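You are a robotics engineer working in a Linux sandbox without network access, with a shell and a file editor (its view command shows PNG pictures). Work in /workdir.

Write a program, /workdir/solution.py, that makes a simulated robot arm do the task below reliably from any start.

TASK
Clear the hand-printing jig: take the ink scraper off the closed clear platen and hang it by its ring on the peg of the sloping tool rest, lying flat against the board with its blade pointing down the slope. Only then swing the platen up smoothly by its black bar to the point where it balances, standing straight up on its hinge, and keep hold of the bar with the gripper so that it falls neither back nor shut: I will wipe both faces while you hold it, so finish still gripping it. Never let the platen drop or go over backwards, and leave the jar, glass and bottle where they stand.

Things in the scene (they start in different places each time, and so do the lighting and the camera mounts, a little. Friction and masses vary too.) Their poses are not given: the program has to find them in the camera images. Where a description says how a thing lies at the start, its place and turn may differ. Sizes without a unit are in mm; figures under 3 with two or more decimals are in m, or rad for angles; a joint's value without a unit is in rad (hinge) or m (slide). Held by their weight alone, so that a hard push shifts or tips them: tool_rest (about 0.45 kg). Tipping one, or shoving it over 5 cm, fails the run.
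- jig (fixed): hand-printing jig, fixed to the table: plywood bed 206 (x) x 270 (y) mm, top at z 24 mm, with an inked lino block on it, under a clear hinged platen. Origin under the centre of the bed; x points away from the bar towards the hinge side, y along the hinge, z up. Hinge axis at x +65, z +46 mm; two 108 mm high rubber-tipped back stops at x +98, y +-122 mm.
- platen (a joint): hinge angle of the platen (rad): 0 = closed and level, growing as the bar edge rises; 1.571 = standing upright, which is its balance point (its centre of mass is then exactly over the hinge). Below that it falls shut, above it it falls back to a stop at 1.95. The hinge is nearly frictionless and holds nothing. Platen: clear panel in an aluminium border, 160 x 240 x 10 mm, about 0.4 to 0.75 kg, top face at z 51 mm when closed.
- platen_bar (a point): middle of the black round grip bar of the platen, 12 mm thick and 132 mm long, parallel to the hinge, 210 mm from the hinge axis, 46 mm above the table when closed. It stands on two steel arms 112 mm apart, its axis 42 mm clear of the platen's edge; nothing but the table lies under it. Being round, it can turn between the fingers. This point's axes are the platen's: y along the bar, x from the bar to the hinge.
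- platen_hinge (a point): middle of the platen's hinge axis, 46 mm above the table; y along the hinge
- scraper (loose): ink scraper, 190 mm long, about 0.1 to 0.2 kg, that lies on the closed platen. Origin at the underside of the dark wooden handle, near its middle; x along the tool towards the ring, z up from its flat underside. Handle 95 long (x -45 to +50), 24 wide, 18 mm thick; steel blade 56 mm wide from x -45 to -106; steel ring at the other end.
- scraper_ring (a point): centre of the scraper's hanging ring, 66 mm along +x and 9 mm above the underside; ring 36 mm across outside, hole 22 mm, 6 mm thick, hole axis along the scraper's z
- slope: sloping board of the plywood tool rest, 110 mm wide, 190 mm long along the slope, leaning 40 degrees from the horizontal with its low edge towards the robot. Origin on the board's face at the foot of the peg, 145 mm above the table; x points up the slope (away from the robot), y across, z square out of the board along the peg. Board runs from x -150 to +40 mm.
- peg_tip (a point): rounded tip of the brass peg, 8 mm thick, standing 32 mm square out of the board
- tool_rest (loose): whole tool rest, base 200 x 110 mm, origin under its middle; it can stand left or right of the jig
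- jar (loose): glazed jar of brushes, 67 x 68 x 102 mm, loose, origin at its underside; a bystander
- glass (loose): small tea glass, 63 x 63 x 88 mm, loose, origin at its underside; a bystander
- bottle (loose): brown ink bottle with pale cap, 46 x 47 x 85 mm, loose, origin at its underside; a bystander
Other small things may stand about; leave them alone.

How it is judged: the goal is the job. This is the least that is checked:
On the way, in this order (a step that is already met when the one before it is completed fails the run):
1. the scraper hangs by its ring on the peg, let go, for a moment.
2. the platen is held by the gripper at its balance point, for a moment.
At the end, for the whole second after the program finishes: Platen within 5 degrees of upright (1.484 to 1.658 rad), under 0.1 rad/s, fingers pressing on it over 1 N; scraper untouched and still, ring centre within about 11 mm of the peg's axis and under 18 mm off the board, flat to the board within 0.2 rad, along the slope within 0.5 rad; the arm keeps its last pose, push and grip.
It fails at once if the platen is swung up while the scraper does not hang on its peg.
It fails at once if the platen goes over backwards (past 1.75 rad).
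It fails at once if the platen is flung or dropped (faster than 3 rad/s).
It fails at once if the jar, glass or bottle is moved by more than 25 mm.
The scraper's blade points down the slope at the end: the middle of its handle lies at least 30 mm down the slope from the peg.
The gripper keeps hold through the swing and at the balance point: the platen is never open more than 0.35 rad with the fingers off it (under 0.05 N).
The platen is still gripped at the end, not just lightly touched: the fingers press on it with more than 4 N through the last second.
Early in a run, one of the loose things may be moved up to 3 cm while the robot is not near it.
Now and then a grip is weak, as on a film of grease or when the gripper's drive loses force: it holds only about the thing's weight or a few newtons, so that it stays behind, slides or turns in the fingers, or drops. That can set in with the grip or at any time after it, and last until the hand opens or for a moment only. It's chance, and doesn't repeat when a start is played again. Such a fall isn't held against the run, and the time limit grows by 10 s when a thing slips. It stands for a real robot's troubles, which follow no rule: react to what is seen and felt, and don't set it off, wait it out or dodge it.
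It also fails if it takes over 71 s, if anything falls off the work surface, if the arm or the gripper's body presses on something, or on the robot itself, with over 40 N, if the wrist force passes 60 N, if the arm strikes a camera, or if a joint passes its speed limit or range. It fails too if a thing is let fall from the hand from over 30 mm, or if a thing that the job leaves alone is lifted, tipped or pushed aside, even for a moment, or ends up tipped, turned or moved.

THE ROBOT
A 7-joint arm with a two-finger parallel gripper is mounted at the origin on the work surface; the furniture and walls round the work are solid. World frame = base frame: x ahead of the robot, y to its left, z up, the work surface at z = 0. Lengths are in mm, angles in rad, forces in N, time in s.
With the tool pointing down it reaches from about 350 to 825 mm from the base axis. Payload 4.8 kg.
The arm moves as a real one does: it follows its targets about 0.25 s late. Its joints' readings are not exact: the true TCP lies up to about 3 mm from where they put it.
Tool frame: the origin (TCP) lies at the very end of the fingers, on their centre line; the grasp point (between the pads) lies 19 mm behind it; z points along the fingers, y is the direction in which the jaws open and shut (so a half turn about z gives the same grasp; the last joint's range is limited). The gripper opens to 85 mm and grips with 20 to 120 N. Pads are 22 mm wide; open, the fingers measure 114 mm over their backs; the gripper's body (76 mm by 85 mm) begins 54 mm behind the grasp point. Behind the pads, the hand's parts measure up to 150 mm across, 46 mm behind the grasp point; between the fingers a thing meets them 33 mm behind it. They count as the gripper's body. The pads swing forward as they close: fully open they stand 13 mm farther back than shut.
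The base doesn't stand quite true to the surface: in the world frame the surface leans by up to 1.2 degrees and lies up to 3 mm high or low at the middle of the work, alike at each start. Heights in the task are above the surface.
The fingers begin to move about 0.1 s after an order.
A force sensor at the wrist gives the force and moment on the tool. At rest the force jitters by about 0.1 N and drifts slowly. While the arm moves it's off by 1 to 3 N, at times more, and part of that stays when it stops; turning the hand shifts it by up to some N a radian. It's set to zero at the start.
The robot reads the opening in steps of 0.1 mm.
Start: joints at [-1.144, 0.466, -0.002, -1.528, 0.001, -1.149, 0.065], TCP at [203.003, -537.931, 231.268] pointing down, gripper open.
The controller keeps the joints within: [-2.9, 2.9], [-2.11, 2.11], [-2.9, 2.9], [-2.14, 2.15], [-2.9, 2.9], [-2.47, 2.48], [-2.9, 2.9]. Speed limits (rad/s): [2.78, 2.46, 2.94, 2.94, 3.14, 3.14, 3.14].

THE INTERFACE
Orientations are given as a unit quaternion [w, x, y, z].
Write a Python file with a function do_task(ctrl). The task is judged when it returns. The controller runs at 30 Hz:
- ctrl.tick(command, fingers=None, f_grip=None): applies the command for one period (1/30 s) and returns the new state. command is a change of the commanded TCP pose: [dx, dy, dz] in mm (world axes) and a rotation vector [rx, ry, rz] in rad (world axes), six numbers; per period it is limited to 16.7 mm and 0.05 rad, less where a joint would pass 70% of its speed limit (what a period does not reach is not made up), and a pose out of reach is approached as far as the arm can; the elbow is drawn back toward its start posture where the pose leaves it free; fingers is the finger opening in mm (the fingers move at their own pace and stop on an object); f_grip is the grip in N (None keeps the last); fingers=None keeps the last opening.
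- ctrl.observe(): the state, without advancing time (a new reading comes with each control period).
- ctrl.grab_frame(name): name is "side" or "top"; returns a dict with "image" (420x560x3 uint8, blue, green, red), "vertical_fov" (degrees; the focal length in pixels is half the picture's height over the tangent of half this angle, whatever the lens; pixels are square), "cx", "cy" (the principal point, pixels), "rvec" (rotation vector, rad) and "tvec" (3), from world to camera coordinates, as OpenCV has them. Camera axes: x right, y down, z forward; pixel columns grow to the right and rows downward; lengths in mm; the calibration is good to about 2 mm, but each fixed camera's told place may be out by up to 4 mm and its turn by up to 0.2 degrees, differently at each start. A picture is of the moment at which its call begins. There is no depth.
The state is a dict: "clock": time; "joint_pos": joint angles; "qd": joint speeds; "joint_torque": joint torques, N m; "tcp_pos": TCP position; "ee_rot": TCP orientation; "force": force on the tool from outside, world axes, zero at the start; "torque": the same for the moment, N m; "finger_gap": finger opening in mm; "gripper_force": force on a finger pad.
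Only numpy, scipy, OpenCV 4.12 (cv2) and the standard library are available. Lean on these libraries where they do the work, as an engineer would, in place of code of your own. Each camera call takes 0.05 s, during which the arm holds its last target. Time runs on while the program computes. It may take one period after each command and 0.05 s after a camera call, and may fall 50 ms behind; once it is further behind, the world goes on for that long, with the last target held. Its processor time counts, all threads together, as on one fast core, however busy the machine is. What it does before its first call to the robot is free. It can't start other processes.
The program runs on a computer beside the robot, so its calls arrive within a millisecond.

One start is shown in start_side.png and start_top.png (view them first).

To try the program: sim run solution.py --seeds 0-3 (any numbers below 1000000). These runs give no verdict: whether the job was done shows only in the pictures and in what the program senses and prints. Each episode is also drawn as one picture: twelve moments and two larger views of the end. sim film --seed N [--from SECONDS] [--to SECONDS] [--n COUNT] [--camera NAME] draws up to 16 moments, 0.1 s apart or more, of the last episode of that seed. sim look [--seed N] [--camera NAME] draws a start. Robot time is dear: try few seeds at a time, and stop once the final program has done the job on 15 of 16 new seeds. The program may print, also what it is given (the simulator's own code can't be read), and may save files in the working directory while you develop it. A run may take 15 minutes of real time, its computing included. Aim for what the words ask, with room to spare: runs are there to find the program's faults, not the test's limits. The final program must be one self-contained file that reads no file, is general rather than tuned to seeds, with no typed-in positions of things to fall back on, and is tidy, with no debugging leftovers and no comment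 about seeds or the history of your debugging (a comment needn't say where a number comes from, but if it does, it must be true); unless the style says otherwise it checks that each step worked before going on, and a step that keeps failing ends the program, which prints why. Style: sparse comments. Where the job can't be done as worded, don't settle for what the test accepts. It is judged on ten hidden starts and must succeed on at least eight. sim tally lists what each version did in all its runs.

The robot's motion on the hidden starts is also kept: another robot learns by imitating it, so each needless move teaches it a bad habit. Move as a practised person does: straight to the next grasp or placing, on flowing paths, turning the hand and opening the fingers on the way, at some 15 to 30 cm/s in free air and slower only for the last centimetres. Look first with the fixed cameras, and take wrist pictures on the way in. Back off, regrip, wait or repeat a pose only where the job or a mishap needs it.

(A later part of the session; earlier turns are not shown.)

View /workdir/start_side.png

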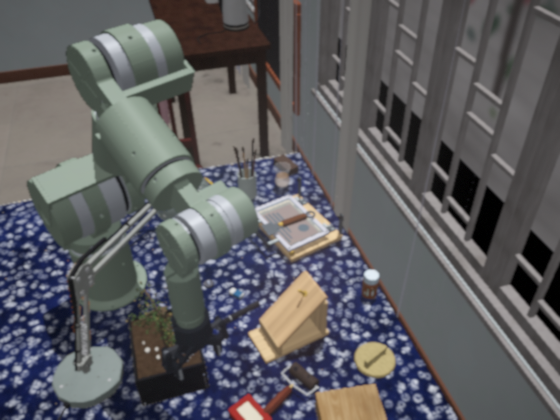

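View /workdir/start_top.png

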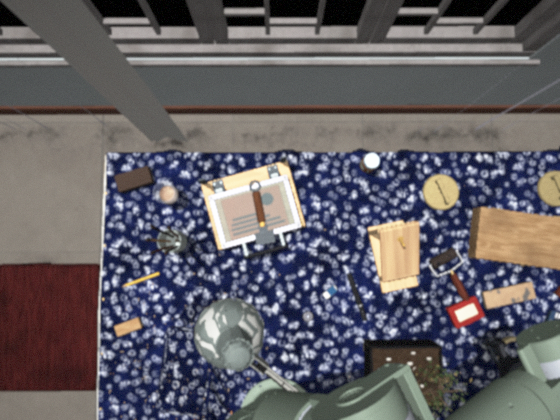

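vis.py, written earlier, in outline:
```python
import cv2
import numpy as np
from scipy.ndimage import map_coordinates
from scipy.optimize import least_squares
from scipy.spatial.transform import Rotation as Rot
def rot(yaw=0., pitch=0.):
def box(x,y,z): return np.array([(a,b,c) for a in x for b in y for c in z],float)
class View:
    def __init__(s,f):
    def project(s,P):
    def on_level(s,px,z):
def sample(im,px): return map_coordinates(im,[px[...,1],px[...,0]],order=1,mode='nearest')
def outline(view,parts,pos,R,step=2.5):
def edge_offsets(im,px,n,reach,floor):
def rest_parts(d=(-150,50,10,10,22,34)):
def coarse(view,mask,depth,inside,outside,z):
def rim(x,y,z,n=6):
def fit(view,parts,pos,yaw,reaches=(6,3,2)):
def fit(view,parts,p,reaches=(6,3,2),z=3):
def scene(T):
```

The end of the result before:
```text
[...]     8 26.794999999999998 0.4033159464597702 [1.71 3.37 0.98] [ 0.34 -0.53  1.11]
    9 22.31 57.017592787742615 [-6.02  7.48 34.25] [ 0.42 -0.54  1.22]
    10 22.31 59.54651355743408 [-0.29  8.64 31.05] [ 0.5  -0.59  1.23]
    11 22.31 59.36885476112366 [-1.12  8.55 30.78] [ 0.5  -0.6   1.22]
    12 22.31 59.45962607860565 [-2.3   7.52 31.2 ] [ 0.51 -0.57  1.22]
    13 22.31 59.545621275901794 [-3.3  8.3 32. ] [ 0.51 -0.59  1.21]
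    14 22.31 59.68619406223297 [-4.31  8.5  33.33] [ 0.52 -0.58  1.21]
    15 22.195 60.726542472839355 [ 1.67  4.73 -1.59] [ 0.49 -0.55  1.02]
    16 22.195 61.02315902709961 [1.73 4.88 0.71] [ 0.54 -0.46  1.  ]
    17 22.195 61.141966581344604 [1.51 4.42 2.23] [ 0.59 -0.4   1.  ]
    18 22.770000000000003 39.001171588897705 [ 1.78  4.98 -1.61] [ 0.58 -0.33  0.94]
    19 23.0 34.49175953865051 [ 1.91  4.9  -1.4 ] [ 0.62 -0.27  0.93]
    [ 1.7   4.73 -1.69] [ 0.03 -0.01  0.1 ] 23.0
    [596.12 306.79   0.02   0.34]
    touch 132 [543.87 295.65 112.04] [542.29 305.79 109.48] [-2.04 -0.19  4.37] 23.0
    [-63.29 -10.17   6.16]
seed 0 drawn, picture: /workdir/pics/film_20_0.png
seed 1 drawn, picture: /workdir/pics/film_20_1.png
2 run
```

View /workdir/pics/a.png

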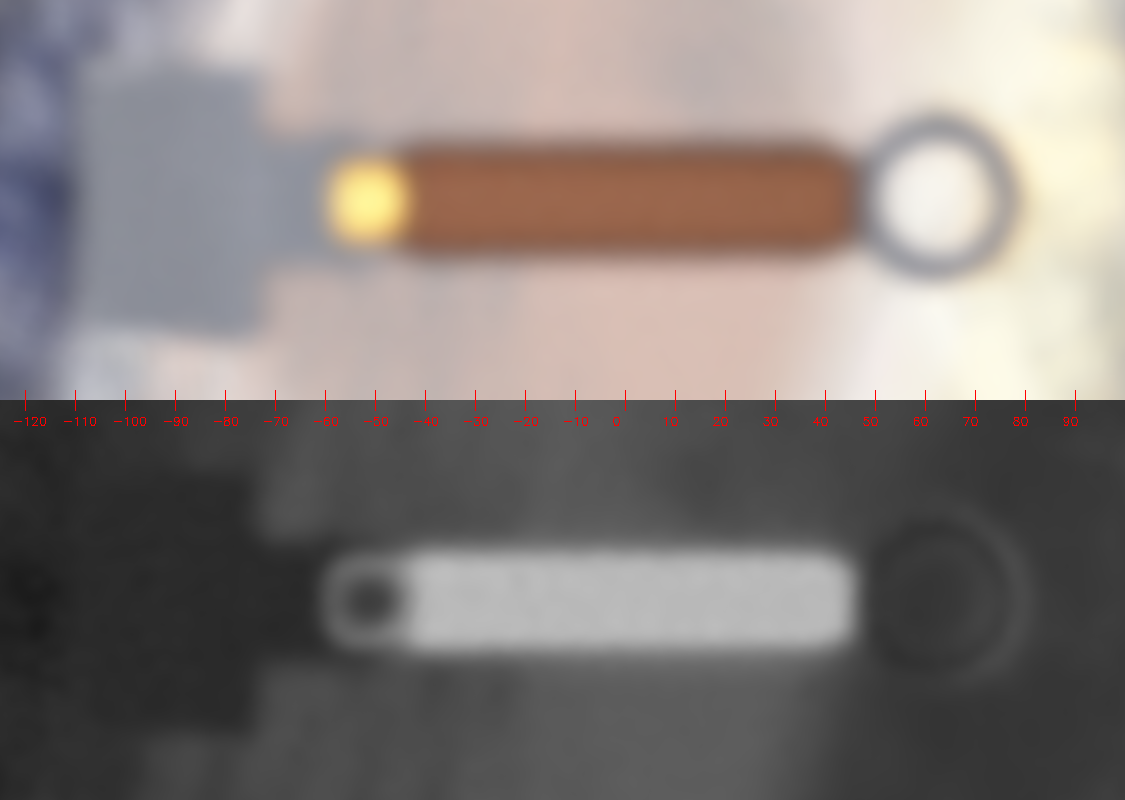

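```bash
cd /workdir; cat > t4.py <<'E'
from vis import *
import pickle
np.set_printoptions(precision=2,suppress=True,linewidth=200)
ims=[]
for k in (31090,23716):
    log,F,j,r=pickle.load(open(f'data/e2_{k}.pkl','rb'))
    for s,p,q in log[:130:8]+log[-470:-230:8]: print(round(s['clock'],1),s['tcp_pos'],s['joint_pos'],s['qd'],round(s['finger_gap'],1),round(s['gripper_force'],1))
    for n in('top','side'):
      for s,f in F[-5:]:
        v=View(f[n]); cc=v.project(np.r_[r[:2],148]-[40,0,0]); im=cv2.getRectSubPix(f[n]['image'],(100,100),tuple(cc.round()))
        ims.append(cv2.resize(im,None,fx=4,fy=4,interpolation=cv2.INTER_CUBIC))
g=lambda L,n:np.vstack([np.hstack(L[i:i+n]) for i in range(0,len(L),n)])
cv2.imwrite('pics/a.png',g(ims,5))
E
python3 t4.py
```

View /workdir/pics/a.png

View /workdir/pics/film_20_1.png

```text
0.4 [ 202.87 -537.51  230.6 ] [-1.14  0.47 -0.   -1.53  0.   -1.15  0.06] [-0.  0.  0.  0. -0. -0.  0.] 85.4 0.0
0.7 [ 202.86 -537.51  230.6 ] [-1.14  0.47 -0.   -1.53  0.   -1.15  0.06] [ 0.  0.  0.  0.  0. -0. -0.] 59.0 0.0
0.9 [ 213.66 -532.18  235.08] [-1.13  0.45  0.   -1.53  0.   -1.15  0.06] [ 0.16 -0.12  0.05 -0.1   0.    0.   -0.03] 17.5 0.0
1.2 [ 246.06 -498.35  247.25] [-1.06  0.41  0.02 -1.57 -0.01 -1.16  0.05] [ 0.32 -0.22  0.1  -0.15 -0.04 -0.07 -0.03] 0.0 0.0
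1.4 [ 298.08 -449.18  266.91] [-0.96  0.35  0.06 -1.61 -0.02 -1.19  0.04] [ 0.42 -0.22  0.17 -0.09 -0.05 -0.13 -0.02] 0.0 0.0
1.7 [ 356.94 -391.1   288.41] [-0.85  0.3   0.11 -1.61 -0.03 -1.23  0.04] [ 0.42 -0.13  0.2   0.   -0.05 -0.17 -0.01] 0.0 0.0
2.0 [ 404.24 -337.75  303.09] [-0.75  0.28  0.16 -1.6  -0.04 -1.27  0.04] [ 0.31 -0.02  0.14  0.13 -0.04 -0.15 -0.01] 0.0 0.0
2.2 [ 437.96 -310.65  318.65] [-0.69  0.28  0.18 -1.56 -0.05 -1.3   0.03] [ 0.16  0.01  0.02  0.12 -0.01 -0.08 -0.02] 0.0 0.0
2.5 [ 449.77 -300.58  320.49] [-0.66  0.29  0.18 -1.54 -0.05 -1.31  0.03] [ 0.07  0.05 -0.05  0.03  0.   -0.02 -0.02] 0.0 0.0
2.8 [ 448.95 -302.35  320.4 ] [-0.64  0.29  0.16 -1.54 -0.05 -1.32  0.02] [ 0.05  0.01 -0.06  0.02  0.   -0.   -0.02] 0.0 0.0
3.1 [ 450.04 -300.63  320.77] [-0.62  0.3   0.14 -1.53 -0.04 -1.32  0.02] [ 0.04  0.01 -0.03  0.    0.02  0.   -0.01] 0.0 0.0
3.4 [ 457.94 -286.4   319.63] [-0.59  0.3   0.13 -1.53 -0.04 -1.31  0.02] [ 0.26 -0.01  0.   -0.09 -0.    0.09 -0.01] 0.0 0.0
3.7 [ 487.45 -211.79  307.99] [-0.48  0.28  0.17 -1.58 -0.04 -1.28  0.02] [ 0.59 -0.06  0.25 -0.17 -0.    0.13 -0.  ] 0.0 0.0
4.0 [533.14 -96.63 298.13] [-0.31  0.29  0.25 -1.6  -0.07 -1.26  0.01] [ 0.64  0.13  0.34  0.   -0.15  0.06 -0.03] 0.0 0.0
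4.2 [573.55  17.69 279.15] [-0.15  0.36  0.34 -1.56 -0.12 -1.25  0.  ] [ 0.49  0.33  0.24  0.31 -0.18  0.   -0.05] 0.0 0.0
4.5 [599.82  84.34 266.78] [-0.06  0.43  0.37 -1.49 -0.15 -1.26 -0.01] [ 0.21  0.15  0.01  0.19 -0.08 -0.05 -0.05] 0.0 0.0
4.8 [607.77  97.06 269.34] [-0.02  0.44  0.36 -1.46 -0.15 -1.27 -0.03] [ 0.09  0.01 -0.13  0.06  0.   -0.01 -0.04] 0.0 0.0
26.5 [502.92 159.68  55.06] [ 0.41  0.63 -0.05 -1.81  0.04 -0.71  0.2 ] [ 0.    0.02 -0.   -0.    0.01  0.02 -0.  ] 0.0 0.0
26.8 [503.17 159.72  53.44] [ 0.41  0.63 -0.05 -1.81  0.04 -0.71  0.2 ] [ 0.    0.   -0.01  0.    0.01  0.   -0.  ] 0.0 23.2
27.0 [499.3  158.29  56.19] [ 0.42  0.62 -0.05 -1.81  0.04 -0.72  0.2 ] [ 0.01 -0.11 -0.02  0.   -0.   -0.3   0.  ] 0.0 0.0
27.4 [499.68 160.03 118.74] [ 0.42  0.52 -0.06 -1.77  0.04 -0.85  0.2 ] [ 0.01 -0.18 -0.01  0.09  0.   -0.2   0.02] 0.0 0.0
27.6 [502.79 160.14 130.08] [ 0.42  0.51 -0.06 -1.76  0.04 -0.87  0.2 ] [-0.02  0.    0.    0.06 -0.02 -0.06 -0.15] 28.3 0.0
27.9 [525.7  145.56 133.91] [ 0.37  0.53 -0.04 -1.71  0.03 -0.9   0.12] [-0.34  0.15  0.13  0.28 -0.08 -0.13 -0.48] 55.0 0.0
28.2 [568.09 117.25 132.23] [ 0.27  0.58 -0.   -1.62 -0.   -0.94 -0.03] [-0.35  0.21  0.15  0.36 -0.1  -0.17 -0.5 ] 55.0 0.0
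28.4 [596.07  98.02 130.28] [ 0.21  0.62  0.03 -1.55 -0.02 -0.97 -0.12] [-0.1   0.06  0.06  0.12 -0.03 -0.06 -0.16] 55.0 0.0
28.7 [600.94  96.18 132.16] [ 0.2   0.62  0.03 -1.54 -0.02 -0.98 -0.14] [-0.01  0.    0.    0.02 -0.   -0.01 -0.02] 55.0 0.0
29.1 [602.33  95.66 133.09] [ 0.2   0.62  0.03 -1.54 -0.02 -0.98 -0.14] [-0.  0. -0.  0.  0. -0. -0.] 55.0 0.0
29.4 [602.18  95.63 129.94] [ 0.2   0.63  0.03 -1.54 -0.02 -0.98 -0.14] [ 0.    0.06  0.    0.    0.    0.12 -0.  ] 55.0 0.0
29.6 [605.8   96.1  106.52] [ 0.2   0.66  0.03 -1.55 -0.02 -0.92 -0.14] [-0.    0.17 -0.02 -0.12 -0.    0.23  0.  ] 55.0 0.0
29.9 [601.58  92.84  72.78] [ 0.2   0.7   0.03 -1.57 -0.02 -0.87 -0.14] [ 0.01  0.13 -0.01 -0.04  0.    0.16 -0.  ] 55.0 0.0
30.1 [602.1   94.39  62.48] [ 0.2   0.72  0.02 -1.58 -0.02 -0.84 -0.14] [ 0.01 -0.   -0.01 -0.    0.    0.03 -0.  ] 55.0 0.0
30.4 [602.94  94.68  62.48] [ 0.2   0.72  0.02 -1.58 -0.02 -0.84 -0.14] [ 0.   -0.   -0.    0.    0.    0.   -0.02] 55.0 0.0
30.8 [602.18  95.2   61.4 ] [ 0.2   0.72  0.02 -1.58 -0.02 -0.84 -0.14] [ 0.    0.01 -0.   -0.    0.01 -0.    0.  ] 36.8 0.0
31.1 [602.06  95.16  61.2 ] [ 0.2   0.72  0.02 -1.58 -0.02 -0.84 -0.14] [ 0.  0. -0.  0.  0. -0.  0.] 22.2 57.6
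31.4 [602.05  95.17  61.24] [ 0.21  0.72  0.02 -1.58 -0.02 -0.84 -0.14] [ 0.    0.   -0.    0.    0.01  0.    0.  ] 22.2 58.0
31.7 [601.11  94.87  61.53] [ 0.21  0.72  0.02 -1.58 -0.02 -0.84 -0.14] [ 0.   -0.03 -0.    0.   -0.   -0.14 -0.01] 22.1 58.7
31.9 [595.83  93.74  96.27] [ 0.21  0.67  0.02 -1.56 -0.01 -0.92 -0.14] [ 0.   -0.32  0.    0.16  0.   -0.4   0.  ] 22.1 58.7
32.2 [600.12  93.96 158.9 ] [ 0.21  0.59  0.02 -1.51 -0.01 -1.03 -0.14] [-0.   -0.22  0.    0.17 -0.   -0.35 -0.  ] 22.1 58.8
32.5 [601.38  96.64 187.55] [ 0.21  0.56  0.02 -1.48 -0.01 -1.09 -0.14] [-0.   -0.02  0.03  0.06 -0.   -0.09  0.  ] 22.1 58.8
32.8 [601.    95.61 189.53] [ 0.2   0.56  0.03 -1.48 -0.01 -1.1  -0.14] [-0.01  0.    0.    0.01  0.   -0.01  0.  ] 22.1 58.8
33.1 [601.86  95.45 191.78] [ 0.2   0.56  0.03 -1.48 -0.01 -1.1  -0.14] [-0.   -0.01 -0.   -0.   -0.    0.   -0.  ] 22.1 58.8
33.4 [604.51  90.3  193.94] [ 0.2   0.55  0.02 -1.49 -0.01 -1.08 -0.15] [-0.04 -0.11 -0.12 -0.26  0.04  0.26 -0.04] 22.1 58.8
33.6 [589.99  47.85 190.07] [ 0.17  0.49 -0.03 -1.61  0.01 -0.96 -0.17] [-0.15 -0.32 -0.27 -0.59  0.13  0.66 -0.17] 22.1 58.8
33.9 [566.3  -32.21 187.89] [ 0.1   0.39 -0.12 -1.8   0.07 -0.74 -0.26] [-0.45 -0.38 -0.29 -0.75  0.35  0.93 -0.52] 22.1 58.8
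34.2 [ 532.23 -136.79  182.93] [-0.11  0.31 -0.14 -1.98  0.24 -0.5  -0.5 ] [-1.19 -0.28  0.13 -0.56  1.    0.77 -1.37] 22.1 58.8
34.5 [ 497.76 -236.73  177.45] [-0.5   0.26 -0.03 -2.08  0.6  -0.37 -0.98] [-1.57 -0.07  0.54 -0.21  1.61  0.19 -2.03] 22.1 58.8
34.7 [ 471.27 -316.35  177.23] [-0.84  0.26  0.08 -2.1   0.98 -0.36 -1.45] [-0.88  0.09  0.2  -0.02  1.04 -0.12 -1.3 ] 22.1 58.8
0.4 [ 202.86 -537.51  230.6 ] [-1.14  0.47 -0.   -1.53  0.   -1.15  0.06] [ 0. -0.  0. -0. -0.  0.  0.] 85.4 0.0
0.7 [ 202.86 -537.51  230.6 ] [-1.14  0.47 -0.   -1.53  0.   -1.15  0.06] [ 0. -0.  0.  0.  0. -0. -0.] 59.0 0.0
0.9 [ 213.66 -532.18  235.08] [-1.13  0.45  0.   -1.53  0.   -1.15  0.06] [ 0.16 -0.12  0.05 -0.11  0.    0.   -0.03] 17.5 0.0
1.2 [ 246.07 -498.36  247.25] [-1.06  0.41  0.02 -1.57 -0.01 -1.16  0.05] [ 0.32 -0.22  0.1  -0.15 -0.04 -0.07 -0.03] 0.0 0.0
1.5 [ 298.07 -449.19  266.92] [-0.96  0.35  0.06 -1.61 -0.02 -1.19  0.04] [ 0.42 -0.22  0.17 -0.09 -0.05 -0.13 -0.02] 0.0 0.0
1.8 [ 356.94 -391.09  288.41] [-0.85  0.3   0.11 -1.61 -0.03 -1.23  0.04] [ 0.42 -0.13  0.2   0.   -0.05 -0.17 -0.01] 0.0 0.0
2.0 [ 404.25 -337.75  303.1 ] [-0.75  0.28  0.16 -1.6  -0.04 -1.27  0.04] [ 0.31 -0.02  0.14  0.13 -0.04 -0.15 -0.01] 0.0 0.0
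2.3 [ 437.97 -310.65  318.66] [-0.69  0.28  0.18 -1.56 -0.05 -1.3   0.03] [ 0.16  0.01  0.02  0.12 -0.01 -0.08 -0.02] 0.0 0.0
2.5 [ 449.76 -300.58  320.49] [-0.66  0.29  0.18 -1.54 -0.05 -1.31  0.03] [ 0.07  0.05 -0.05  0.04 -0.   -0.02 -0.02] 0.0 0.0
2.8 [ 448.95 -302.34  320.41] [-0.64  0.29  0.16 -1.54 -0.05 -1.32  0.02] [ 0.05  0.01 -0.07  0.02 -0.   -0.   -0.02] 0.0 0.0
3.2 [ 450.02 -300.7   320.78] [-0.62  0.3   0.14 -1.53 -0.04 -1.32  0.02] [ 0.03  0.01 -0.04  0.01  0.02  0.   -0.01] 0.0 0.0
3.5 [ 455.29 -291.43  319.94] [-0.6   0.3   0.13 -1.53 -0.04 -1.32  0.02] [ 0.18  0.   -0.    0.    0.   -0.    0.02] 0.0 0.0
3.7 [ 481.78 -249.48  311.48] [-0.52  0.3   0.15 -1.55 -0.04 -1.29  0.04] [ 0.39  0.03  0.13 -0.1  -0.    0.11  0.12] 0.0 0.0
4.0 [ 522.94 -178.04  295.74] [-0.41  0.32  0.19 -1.56 -0.06 -1.26  0.08] [ 0.46  0.14  0.17 -0.   -0.08  0.1   0.15] 0.0 0.0
4.2 [ 556.07 -107.9   274.47] [-0.3   0.37  0.23 -1.55 -0.08 -1.24  0.11] [ 0.34  0.18  0.11  0.12 -0.08  0.04  0.09] 0.0 0.0
4.5 [580.71 -71.93 266.59] [-0.23  0.41  0.24 -1.51 -0.1  -1.24  0.13] [ 0.14  0.08  0.    0.09 -0.03  0.01  0.01] 0.0 0.0
4.8 [587.24 -64.72 267.42] [-0.21  0.41  0.23 -1.5  -0.1  -1.24  0.13] [ 0.06  0.01 -0.1   0.03 -0.   -0.   -0.  ] 0.0 0.0
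28.9 [587.39 -63.93 121.54] [-0.02  0.62 -0.04 -1.6   0.03 -0.91  0.02] [-0.01  0.14  0.02 -0.1  -0.    0.21  0.  ] 55.0 0.0
29.2 [580.13 -63.65  81.62] [-0.02  0.67 -0.04 -1.63  0.03 -0.85  0.02] [-0.01  0.19  0.02 -0.07  0.    0.22  0.  ] 55.0 0.0
29.4 [579.78 -63.83  61.84] [-0.02  0.7  -0.03 -1.64  0.03 -0.81  0.02] [-0.01  0.02  0.01 -0.02 -0.02  0.07  0.  ] 55.0 0.0
29.7 [581.29 -63.78  60.74] [-0.02  0.7  -0.03 -1.64  0.03 -0.8   0.02] [-0.01  0.    0.01 -0.01 -0.01  0.01  0.01] 55.0 0.0
30.1 [581.16 -63.75  60.22] [-0.03  0.7  -0.03 -1.64  0.03 -0.8   0.02] [-0.  0.  0. -0. -0.  0.  0.] 51.4 0.0
30.4 [581.26 -63.9   60.22] [-0.03  0.7  -0.03 -1.64  0.02 -0.8   0.02] [-0. -0.  0.  0. -0. -0.  0.] 22.3 59.4
30.6 [581.38 -63.58  59.93] [-0.03  0.7  -0.03 -1.64  0.02 -0.8   0.03] [-0.01  0.    0.01 -0.   -0.    0.    0.  ] 23.0 34.5
31.0 [580.67 -63.8   59.51] [-0.03  0.7  -0.02 -1.64  0.02 -0.8   0.03] [-0.  0.  0. -0.  0.  0.  0.] 23.0 33.3
31.2 [572.4  -63.43  76.04] [-0.03  0.67 -0.02 -1.64  0.02 -0.85  0.03] [ 0.   -0.26  0.    0.08 -0.01 -0.34  0.01] 23.0 32.7
31.5 [577.64 -63.65 137.54] [-0.03  0.59 -0.02 -1.6   0.02 -0.96  0.03] [-0.01 -0.3   0.01  0.18 -0.02 -0.43  0.01] 23.0 32.7
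31.8 [579.82 -63.72 181.76] [-0.03  0.53 -0.02 -1.56  0.01 -1.04  0.03] [-0.01 -0.08  0.01  0.1  -0.01 -0.18  0.01] 23.0 32.7
32.0 [580.06 -63.71 188.52] [-0.03  0.53 -0.02 -1.55  0.01 -1.07  0.04] [-0.01 -0.    0.01  0.01 -0.   -0.02  0.  ] 23.0 32.7
32.4 [580.35 -63.71 189.11] [-0.03  0.53 -0.01 -1.55  0.01 -1.07  0.04] [-0.  0.  0.  0. -0. -0.  0.] 23.0 32.7
32.7 [581.63 -63.54 191.89] [-0.03  0.52 -0.01 -1.55  0.01 -1.07  0.04] [ 0.02 -0.06 -0.   -0.02 -0.    0.1   0.04] 23.0 32.7
33.0 [576.51 -40.36 189.31] [ 0.01  0.49 -0.02 -1.62  0.01 -0.99  0.07] [ 0.34 -0.24 -0.09 -0.44 -0.    0.47  0.22] 23.0 32.7
33.2 [562.48  17.66 187.47] [ 0.16  0.4  -0.06 -1.77  0.   -0.81  0.18] [ 0.78 -0.35 -0.2  -0.71 -0.17  0.85  0.65] 23.0 32.7
33.5 [539.91  99.98 185.87] [ 0.46  0.33 -0.16 -1.96 -0.11 -0.56  0.46] [ 1.52 -0.1  -0.65 -0.65 -0.7   1.    1.45] 23.0 32.7
33.8 [513.38 186.25 182.73] [ 0.93  0.39 -0.42 -2.08 -0.28 -0.32  0.86] [ 1.89  0.57 -1.2  -0.19 -0.38  0.76  1.35] 23.0 32.7
34.0 [487.96 255.13 168.77] [ 1.36  0.6  -0.69 -2.09 -0.3  -0.17  1.12] [ 1.17  0.81 -0.7   0.    0.23  0.37  0.6 ] 23.0 32.7
34.3 [472.58 288.24 162.08] [ 1.56  0.75 -0.8  -2.09 -0.23 -0.11  1.21] [ 0.37  0.3  -0.21  0.07  0.22  0.09  0.12] 23.0 32.7
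34.5 [473.3  302.33 167.24] [ 1.6   0.78 -0.83 -2.07 -0.18 -0.1   1.21] [ 0.04  0.02 -0.05  0.05  0.14  0.01 -0.1 ] 23.0 32.8
34.8 [474.62 304.83 168.64] [ 1.6   0.79 -0.84 -2.06 -0.15 -0.1   1.19] [ 0.02  0.04 -0.01  0.02  0.1   0.   -0.09] 23.0 32.8
35.2 [474.88 306.28 167.62] [ 1.61  0.8  -0.84 -2.06 -0.12 -0.1   1.16] [-0.01  0.01  0.    0.02  0.06 -0.   -0.09] 23.0 32.8
35.5 [491.86 302.34 158.81] [ 1.55  0.81 -0.82 -2.04 -0.11 -0.07  1.13] [-0.39  0.1   0.18  0.08  0.03  0.18 -0.18] 23.0 32.8
35.7 [514.7  294.55 143.93] [ 1.46  0.84 -0.78 -2.02 -0.1  -0.03  1.08] [-0.17  0.05  0.08  0.05  0.08  0.07 -0.15] 23.0 32.8
36.0 [518.8  295.29 141.43] [ 1.45  0.84 -0.77 -2.01 -0.07 -0.02  1.05] [-0.01  0.    0.01  0.02  0.1  -0.   -0.11] 23.0 32.8
36.4 [519.94 296.7  141.72] [ 1.44  0.84 -0.77 -2.01 -0.04 -0.02  1.01] [-0.    0.   -0.    0.01  0.05 -0.   -0.06] 23.0 32.8
36.6 [520.2  296.06 141.55] [ 1.44  0.84 -0.77 -2.01 -0.02 -0.03  0.99] [-0.01  0.01  0.    0.02  0.08 -0.01 -0.08] 23.0 32.8
36.9 [521.17 295.43 139.01] [ 1.44  0.85 -0.77 -2.    0.   -0.03  0.97] [-0.02  0.02  0.01  0.02  0.07 -0.   -0.08] 23.0 32.8
37.1 [522.6  295.1  137.16] [ 1.43  0.85 -0.77 -2.    0.02 -0.03  0.96] [-0.02  0.01  0.01  0.02  0.07  0.   -0.07] 23.0 32.8
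```

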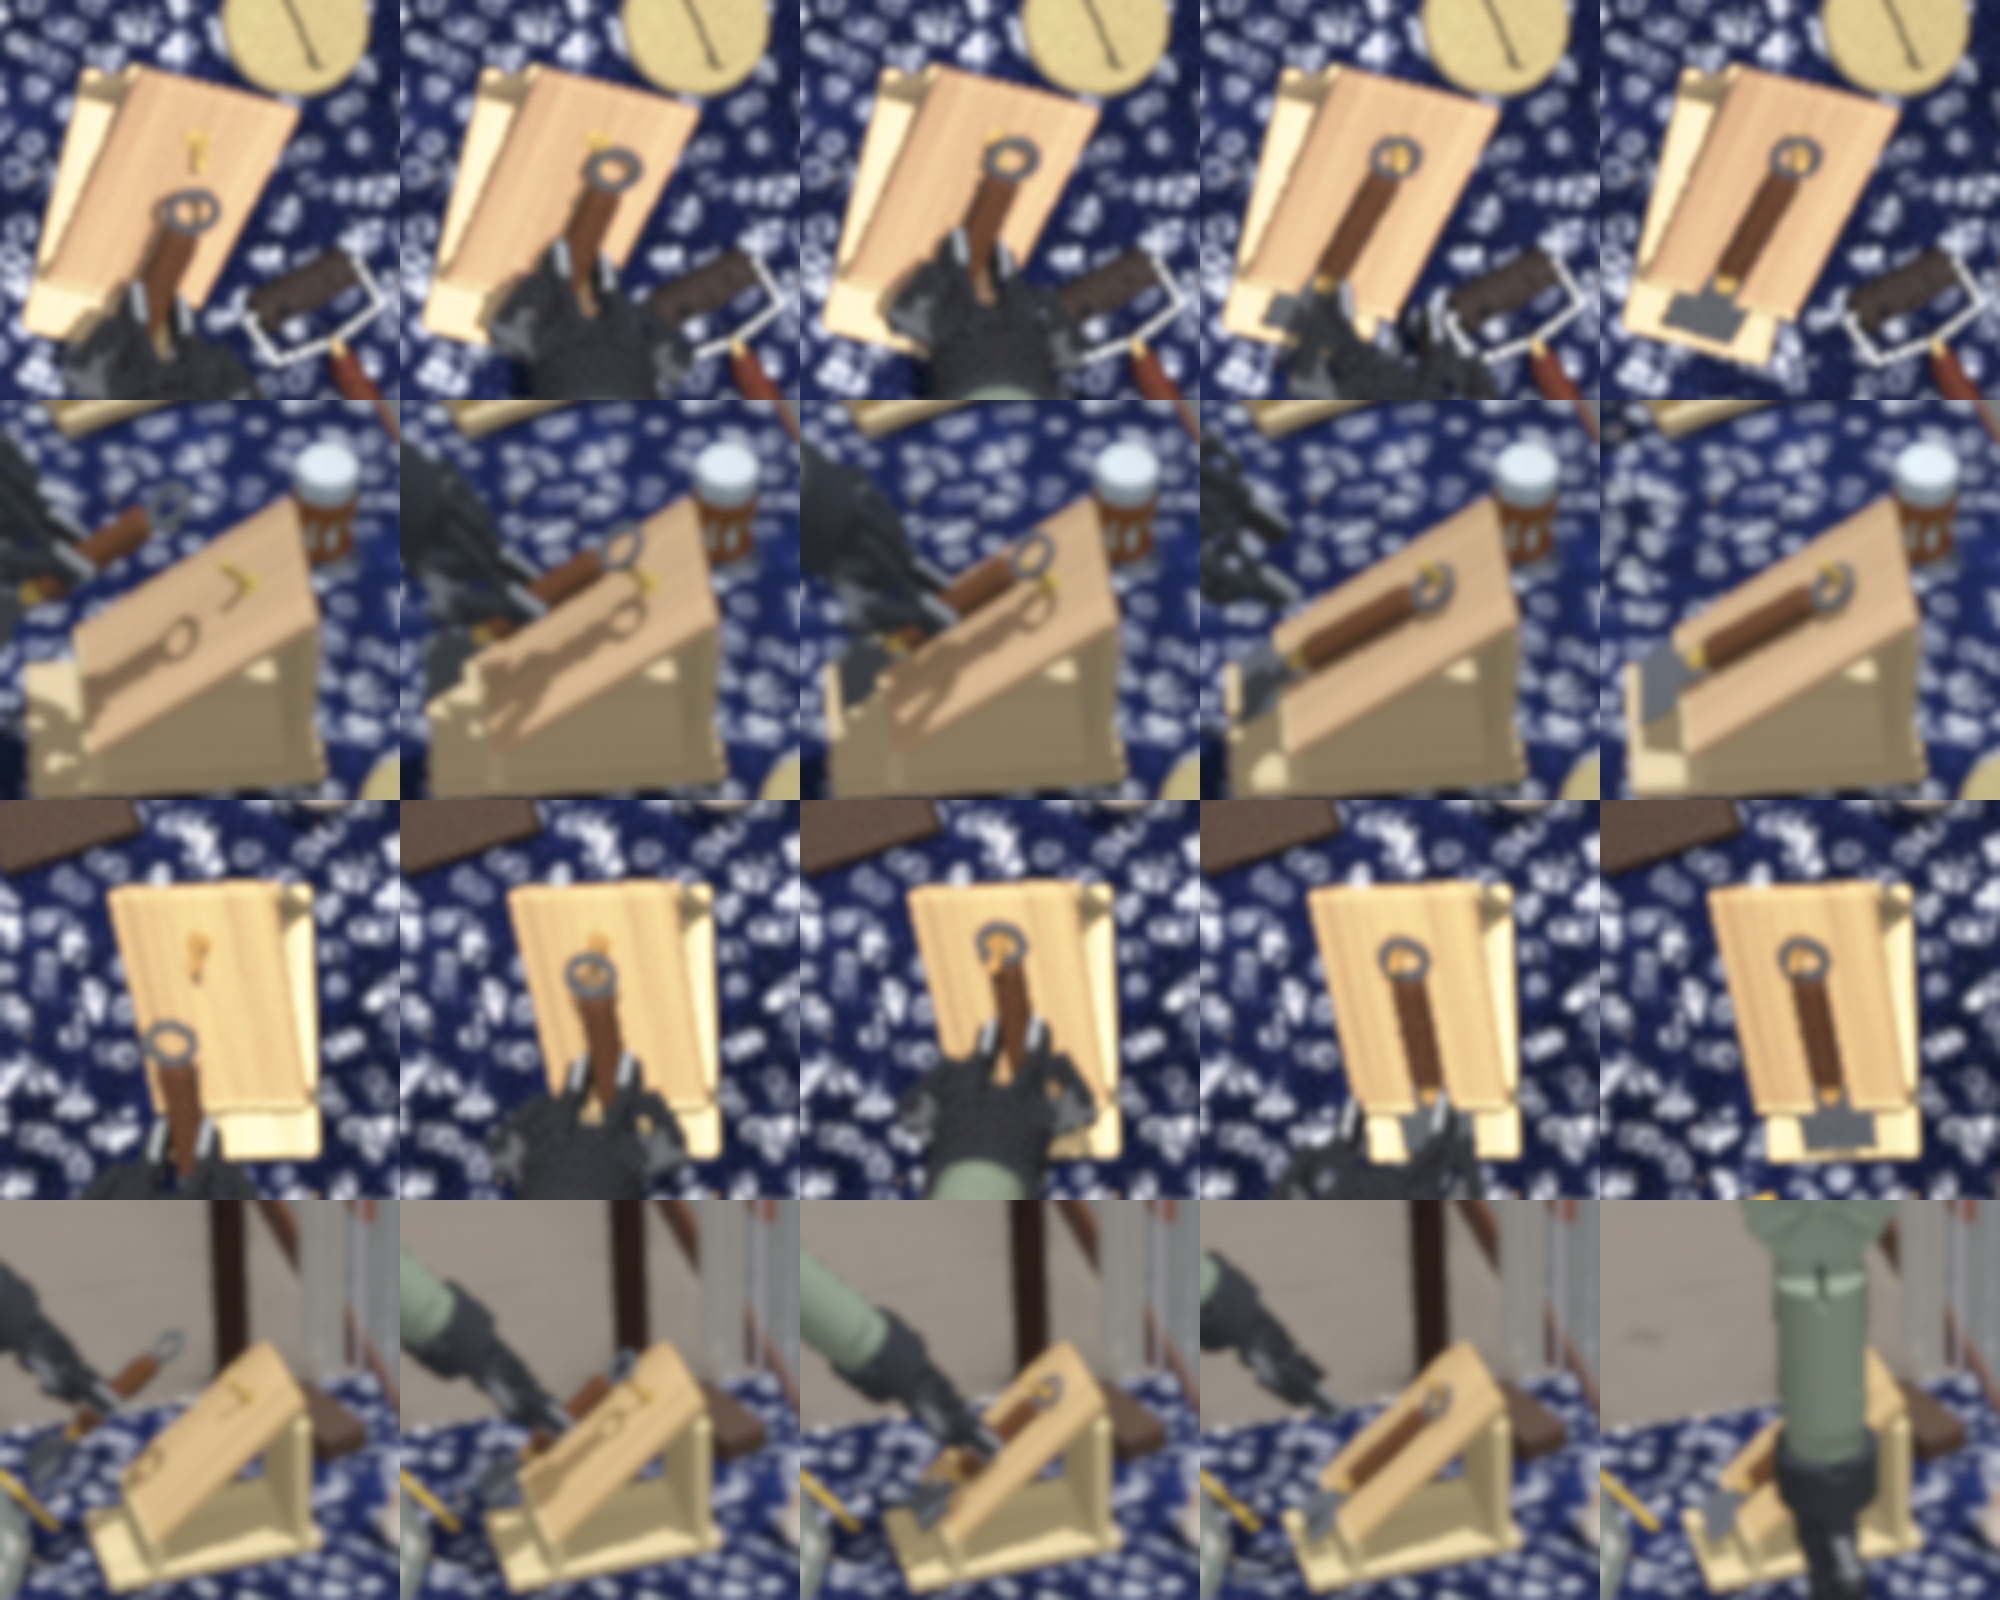

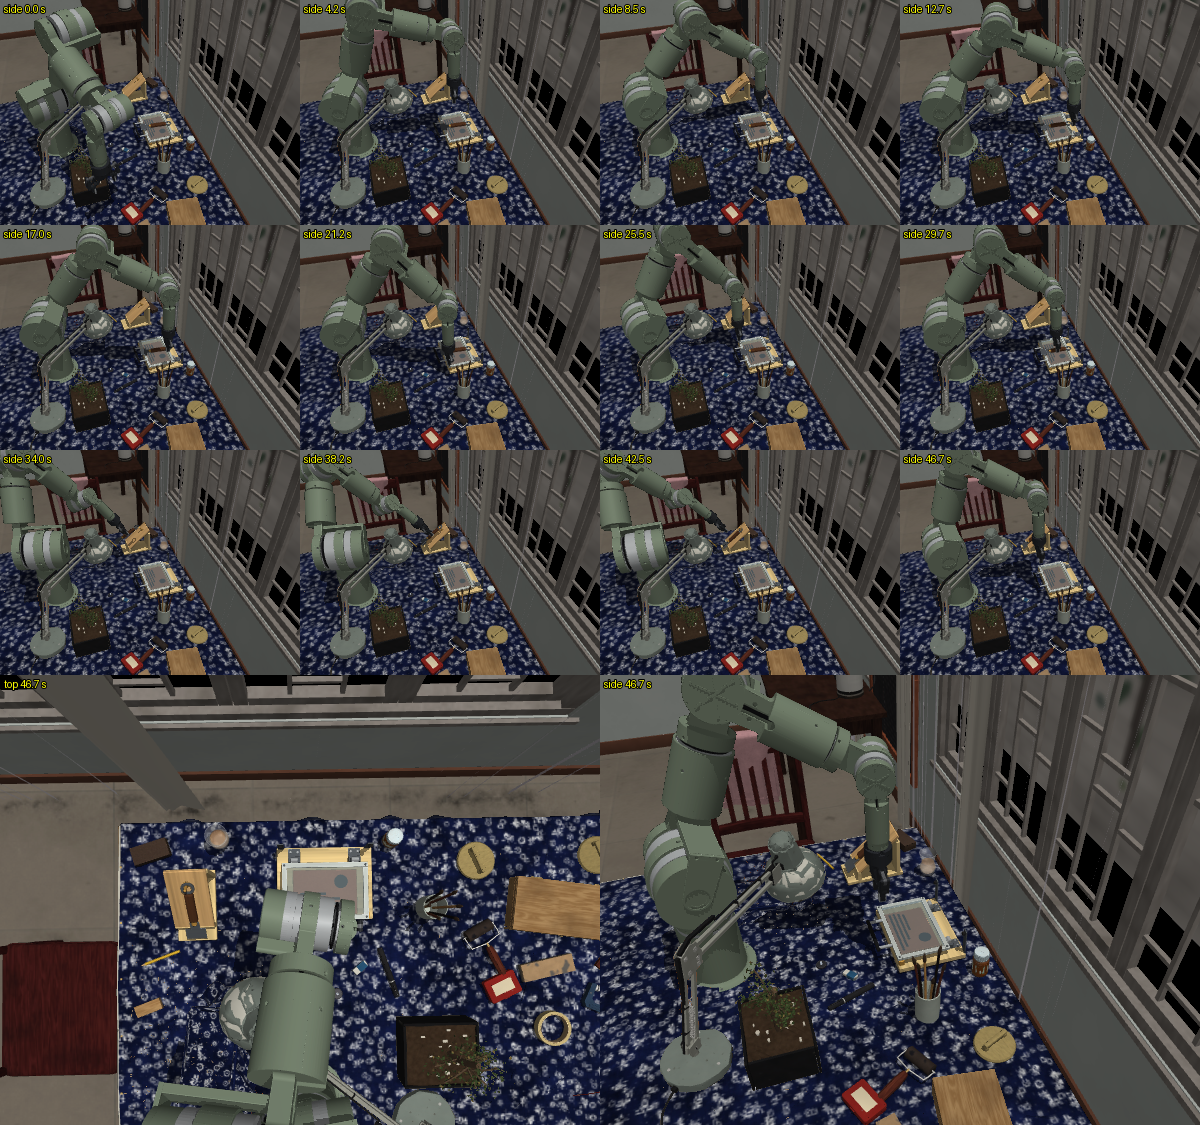

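```bash
cd /workdir; cat > t5.py <<'E'
from vis import *
import pickle
np.set_printoptions(precision=3,suppress=True,linewidth=200)
for k,sd in ((31090,0),(23716,1)):
    log,F,j,r=pickle.load(open(f'data/e2_{k}.pkl','rb'))
    for s,f in F[:3]: print(s['clock'],fit(View(f['top']),REST,r,(12,6,3,2)))
    for i in (3,5):
        t=F[i][0]['clock']; L=[s for s,p,q in log if t-.3<s['clock']<=t]; print(np.mean([s['force'] for s in L],0),np.mean([s['torque'] for s in L],0))
    t=F[-4][0]['clock'];B=rot(r[2],SLOPE); I=[i for i,(s,p,q) in enumerate(log) if t-1.3<s['clock']<t+2]
    for i in I[::5]: print('  ',B.T@(log[i][0]['tcp_pos']-log[i-7][1]),B.T@log[i][0]['force'])
l,F=pickle.load(open('data/e1.pkl','rb')); f=F[-1][1]; ims=[]
for n,c in(('side',(188,182)),('top',(237,325))):
    v=View(f[n]); im=cv2.resize(f[n]['image'][c[1]-55:c[1]+55,c[0]-55:c[0]+55],None,fx=7,fy=7,interpolation=cv2.INTER_CUBIC)
    a=np.linspace(0,6.3,60)
    for (x,y,z,r) in((275,130,160,92),(250,96,344,30)):
        px=(v.project(np.c_[x+r*np.cos(a),y+r*np.sin(a),z+0*a])-c+55.5)*7; cv2.polylines(im,[px.astype(np.int32)],True,(0,0,255))
    ims.append(im)
cv2.imwrite('pics/a.png',np.hstack(ims))
E
python3 t5.py
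```

View /workdir/pics/a.png

```text
0.0 [ 562.368 -364.306   -0.242    0.288]
2.85 [ 563.077 -364.187   -0.242    0.008]
28.85 [ 565.154 -381.628   -0.246    0.211]
[-8.35  -5.753  0.042] [-0.191  0.29   0.086]
[-8.434 -5.84  -1.232] [-0.196  0.303  0.088]
   [-1.264 -9.775  2.844] [-6.057 -3.672 -1.365]
   [ 0.266 -9.453  2.448] [-6.488 -3.261 -1.275]
   [ 1.907 -9.779  1.717] [-6.302 -3.482 -0.674]
   [ 1.632 -9.477  2.789] [-6.009 -3.497 -0.656]
   [-0.883 -5.693  1.918] [-6.668 -3.95  -1.666]
   [-3.071 -6.606  1.993] [-7.009 -3.691 -1.703]
   [-0.774 -8.135  1.976] [-6.062 -3.262 -1.438]
   [ 0.452 -8.898  1.971] [-6.414 -3.248 -1.347]
   [ -0.029 -11.584   2.945] [-6.013 -3.051 -1.445]
   [  0.655 -10.727   2.741] [-6.261 -3.394 -1.217]
   [  1.995 -10.719   3.517] [-6.267 -3.592 -1.471]
   [  2.92  -10.641   4.195] [-6.277 -3.729 -1.4  ]
   [ 1.255 -9.875  3.063] [-6.358 -3.728 -1.094]
   [ 0.145 -9.236  2.269] [-6.407 -3.365 -1.291]
   [ 0.563 -9.003  2.486] [-6.226 -3.403 -1.457]
   [ 0.974 -8.759  2.711] [-6.38  -3.48  -1.232]
   [ 0.869 -8.394  2.596] [-5.915 -2.635 -1.266]
   [ 0.543 -9.091  2.496] [-6.236 -3.188 -1.281]
0.0 [573.413 316.845   0.014   0.328]
2.8833 [596.023 306.845   0.015   0.3  ]
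28.25 [596.043 306.806   0.015   0.334]
[1.984 4.827 0.162] [ 0.026 -0.011  0.086]
[ 1.843  4.922 -1.789] [0.026 0.002 0.088]
   [  3.028 -10.044  -1.107] [-0.83   4.912  1.232]
   [ 2.917 -9.52  -1.396] [-0.767  4.881  1.374]
   [  4.474 -10.142  -1.329] [-1.153  4.936  2.041]
   [ 3.934 -9.413 -0.933] [-0.482  6.039  2.167]
   [  2.349 -10.744   1.41 ] [-0.531  4.72   1.149]
   [  1.673 -11.288   1.314] [-0.495  4.883  1.289]
   [  2.347 -10.311  -0.117] [-0.725  5.15   1.774]
   [ 2.658 -9.2   -0.456] [-1.109  5.197  1.609]
   [ 3.546 -8.656 -0.753] [-0.755  5.159  1.665]
   [ 3.484 -9.041 -0.837] [-1.174  5.249  1.34 ]
   [ 3.277 -9.535 -0.904] [-0.847  5.151  1.355]
   [ 2.657 -9.962 -1.18 ] [-1.077  4.917  1.521]
   [  2.566 -10.286  -1.2  ] [-0.841  5.082  1.607]
   [  2.537 -10.356  -1.063] [-0.804  5.103  1.267]
   [  2.402 -10.539  -1.016] [-0.657  5.653  1.28 ]
   [  2.176 -10.804  -1.05 ] [-0.731  5.401  1.327]
   [  1.961 -11.072  -1.056] [-0.755  5.539  1.171]
   [  2.042 -10.96   -1.041] [-0.511  5.277  1.387]
   [  2.391 -10.5    -1.045] [-0.73   5.466  1.386]
```

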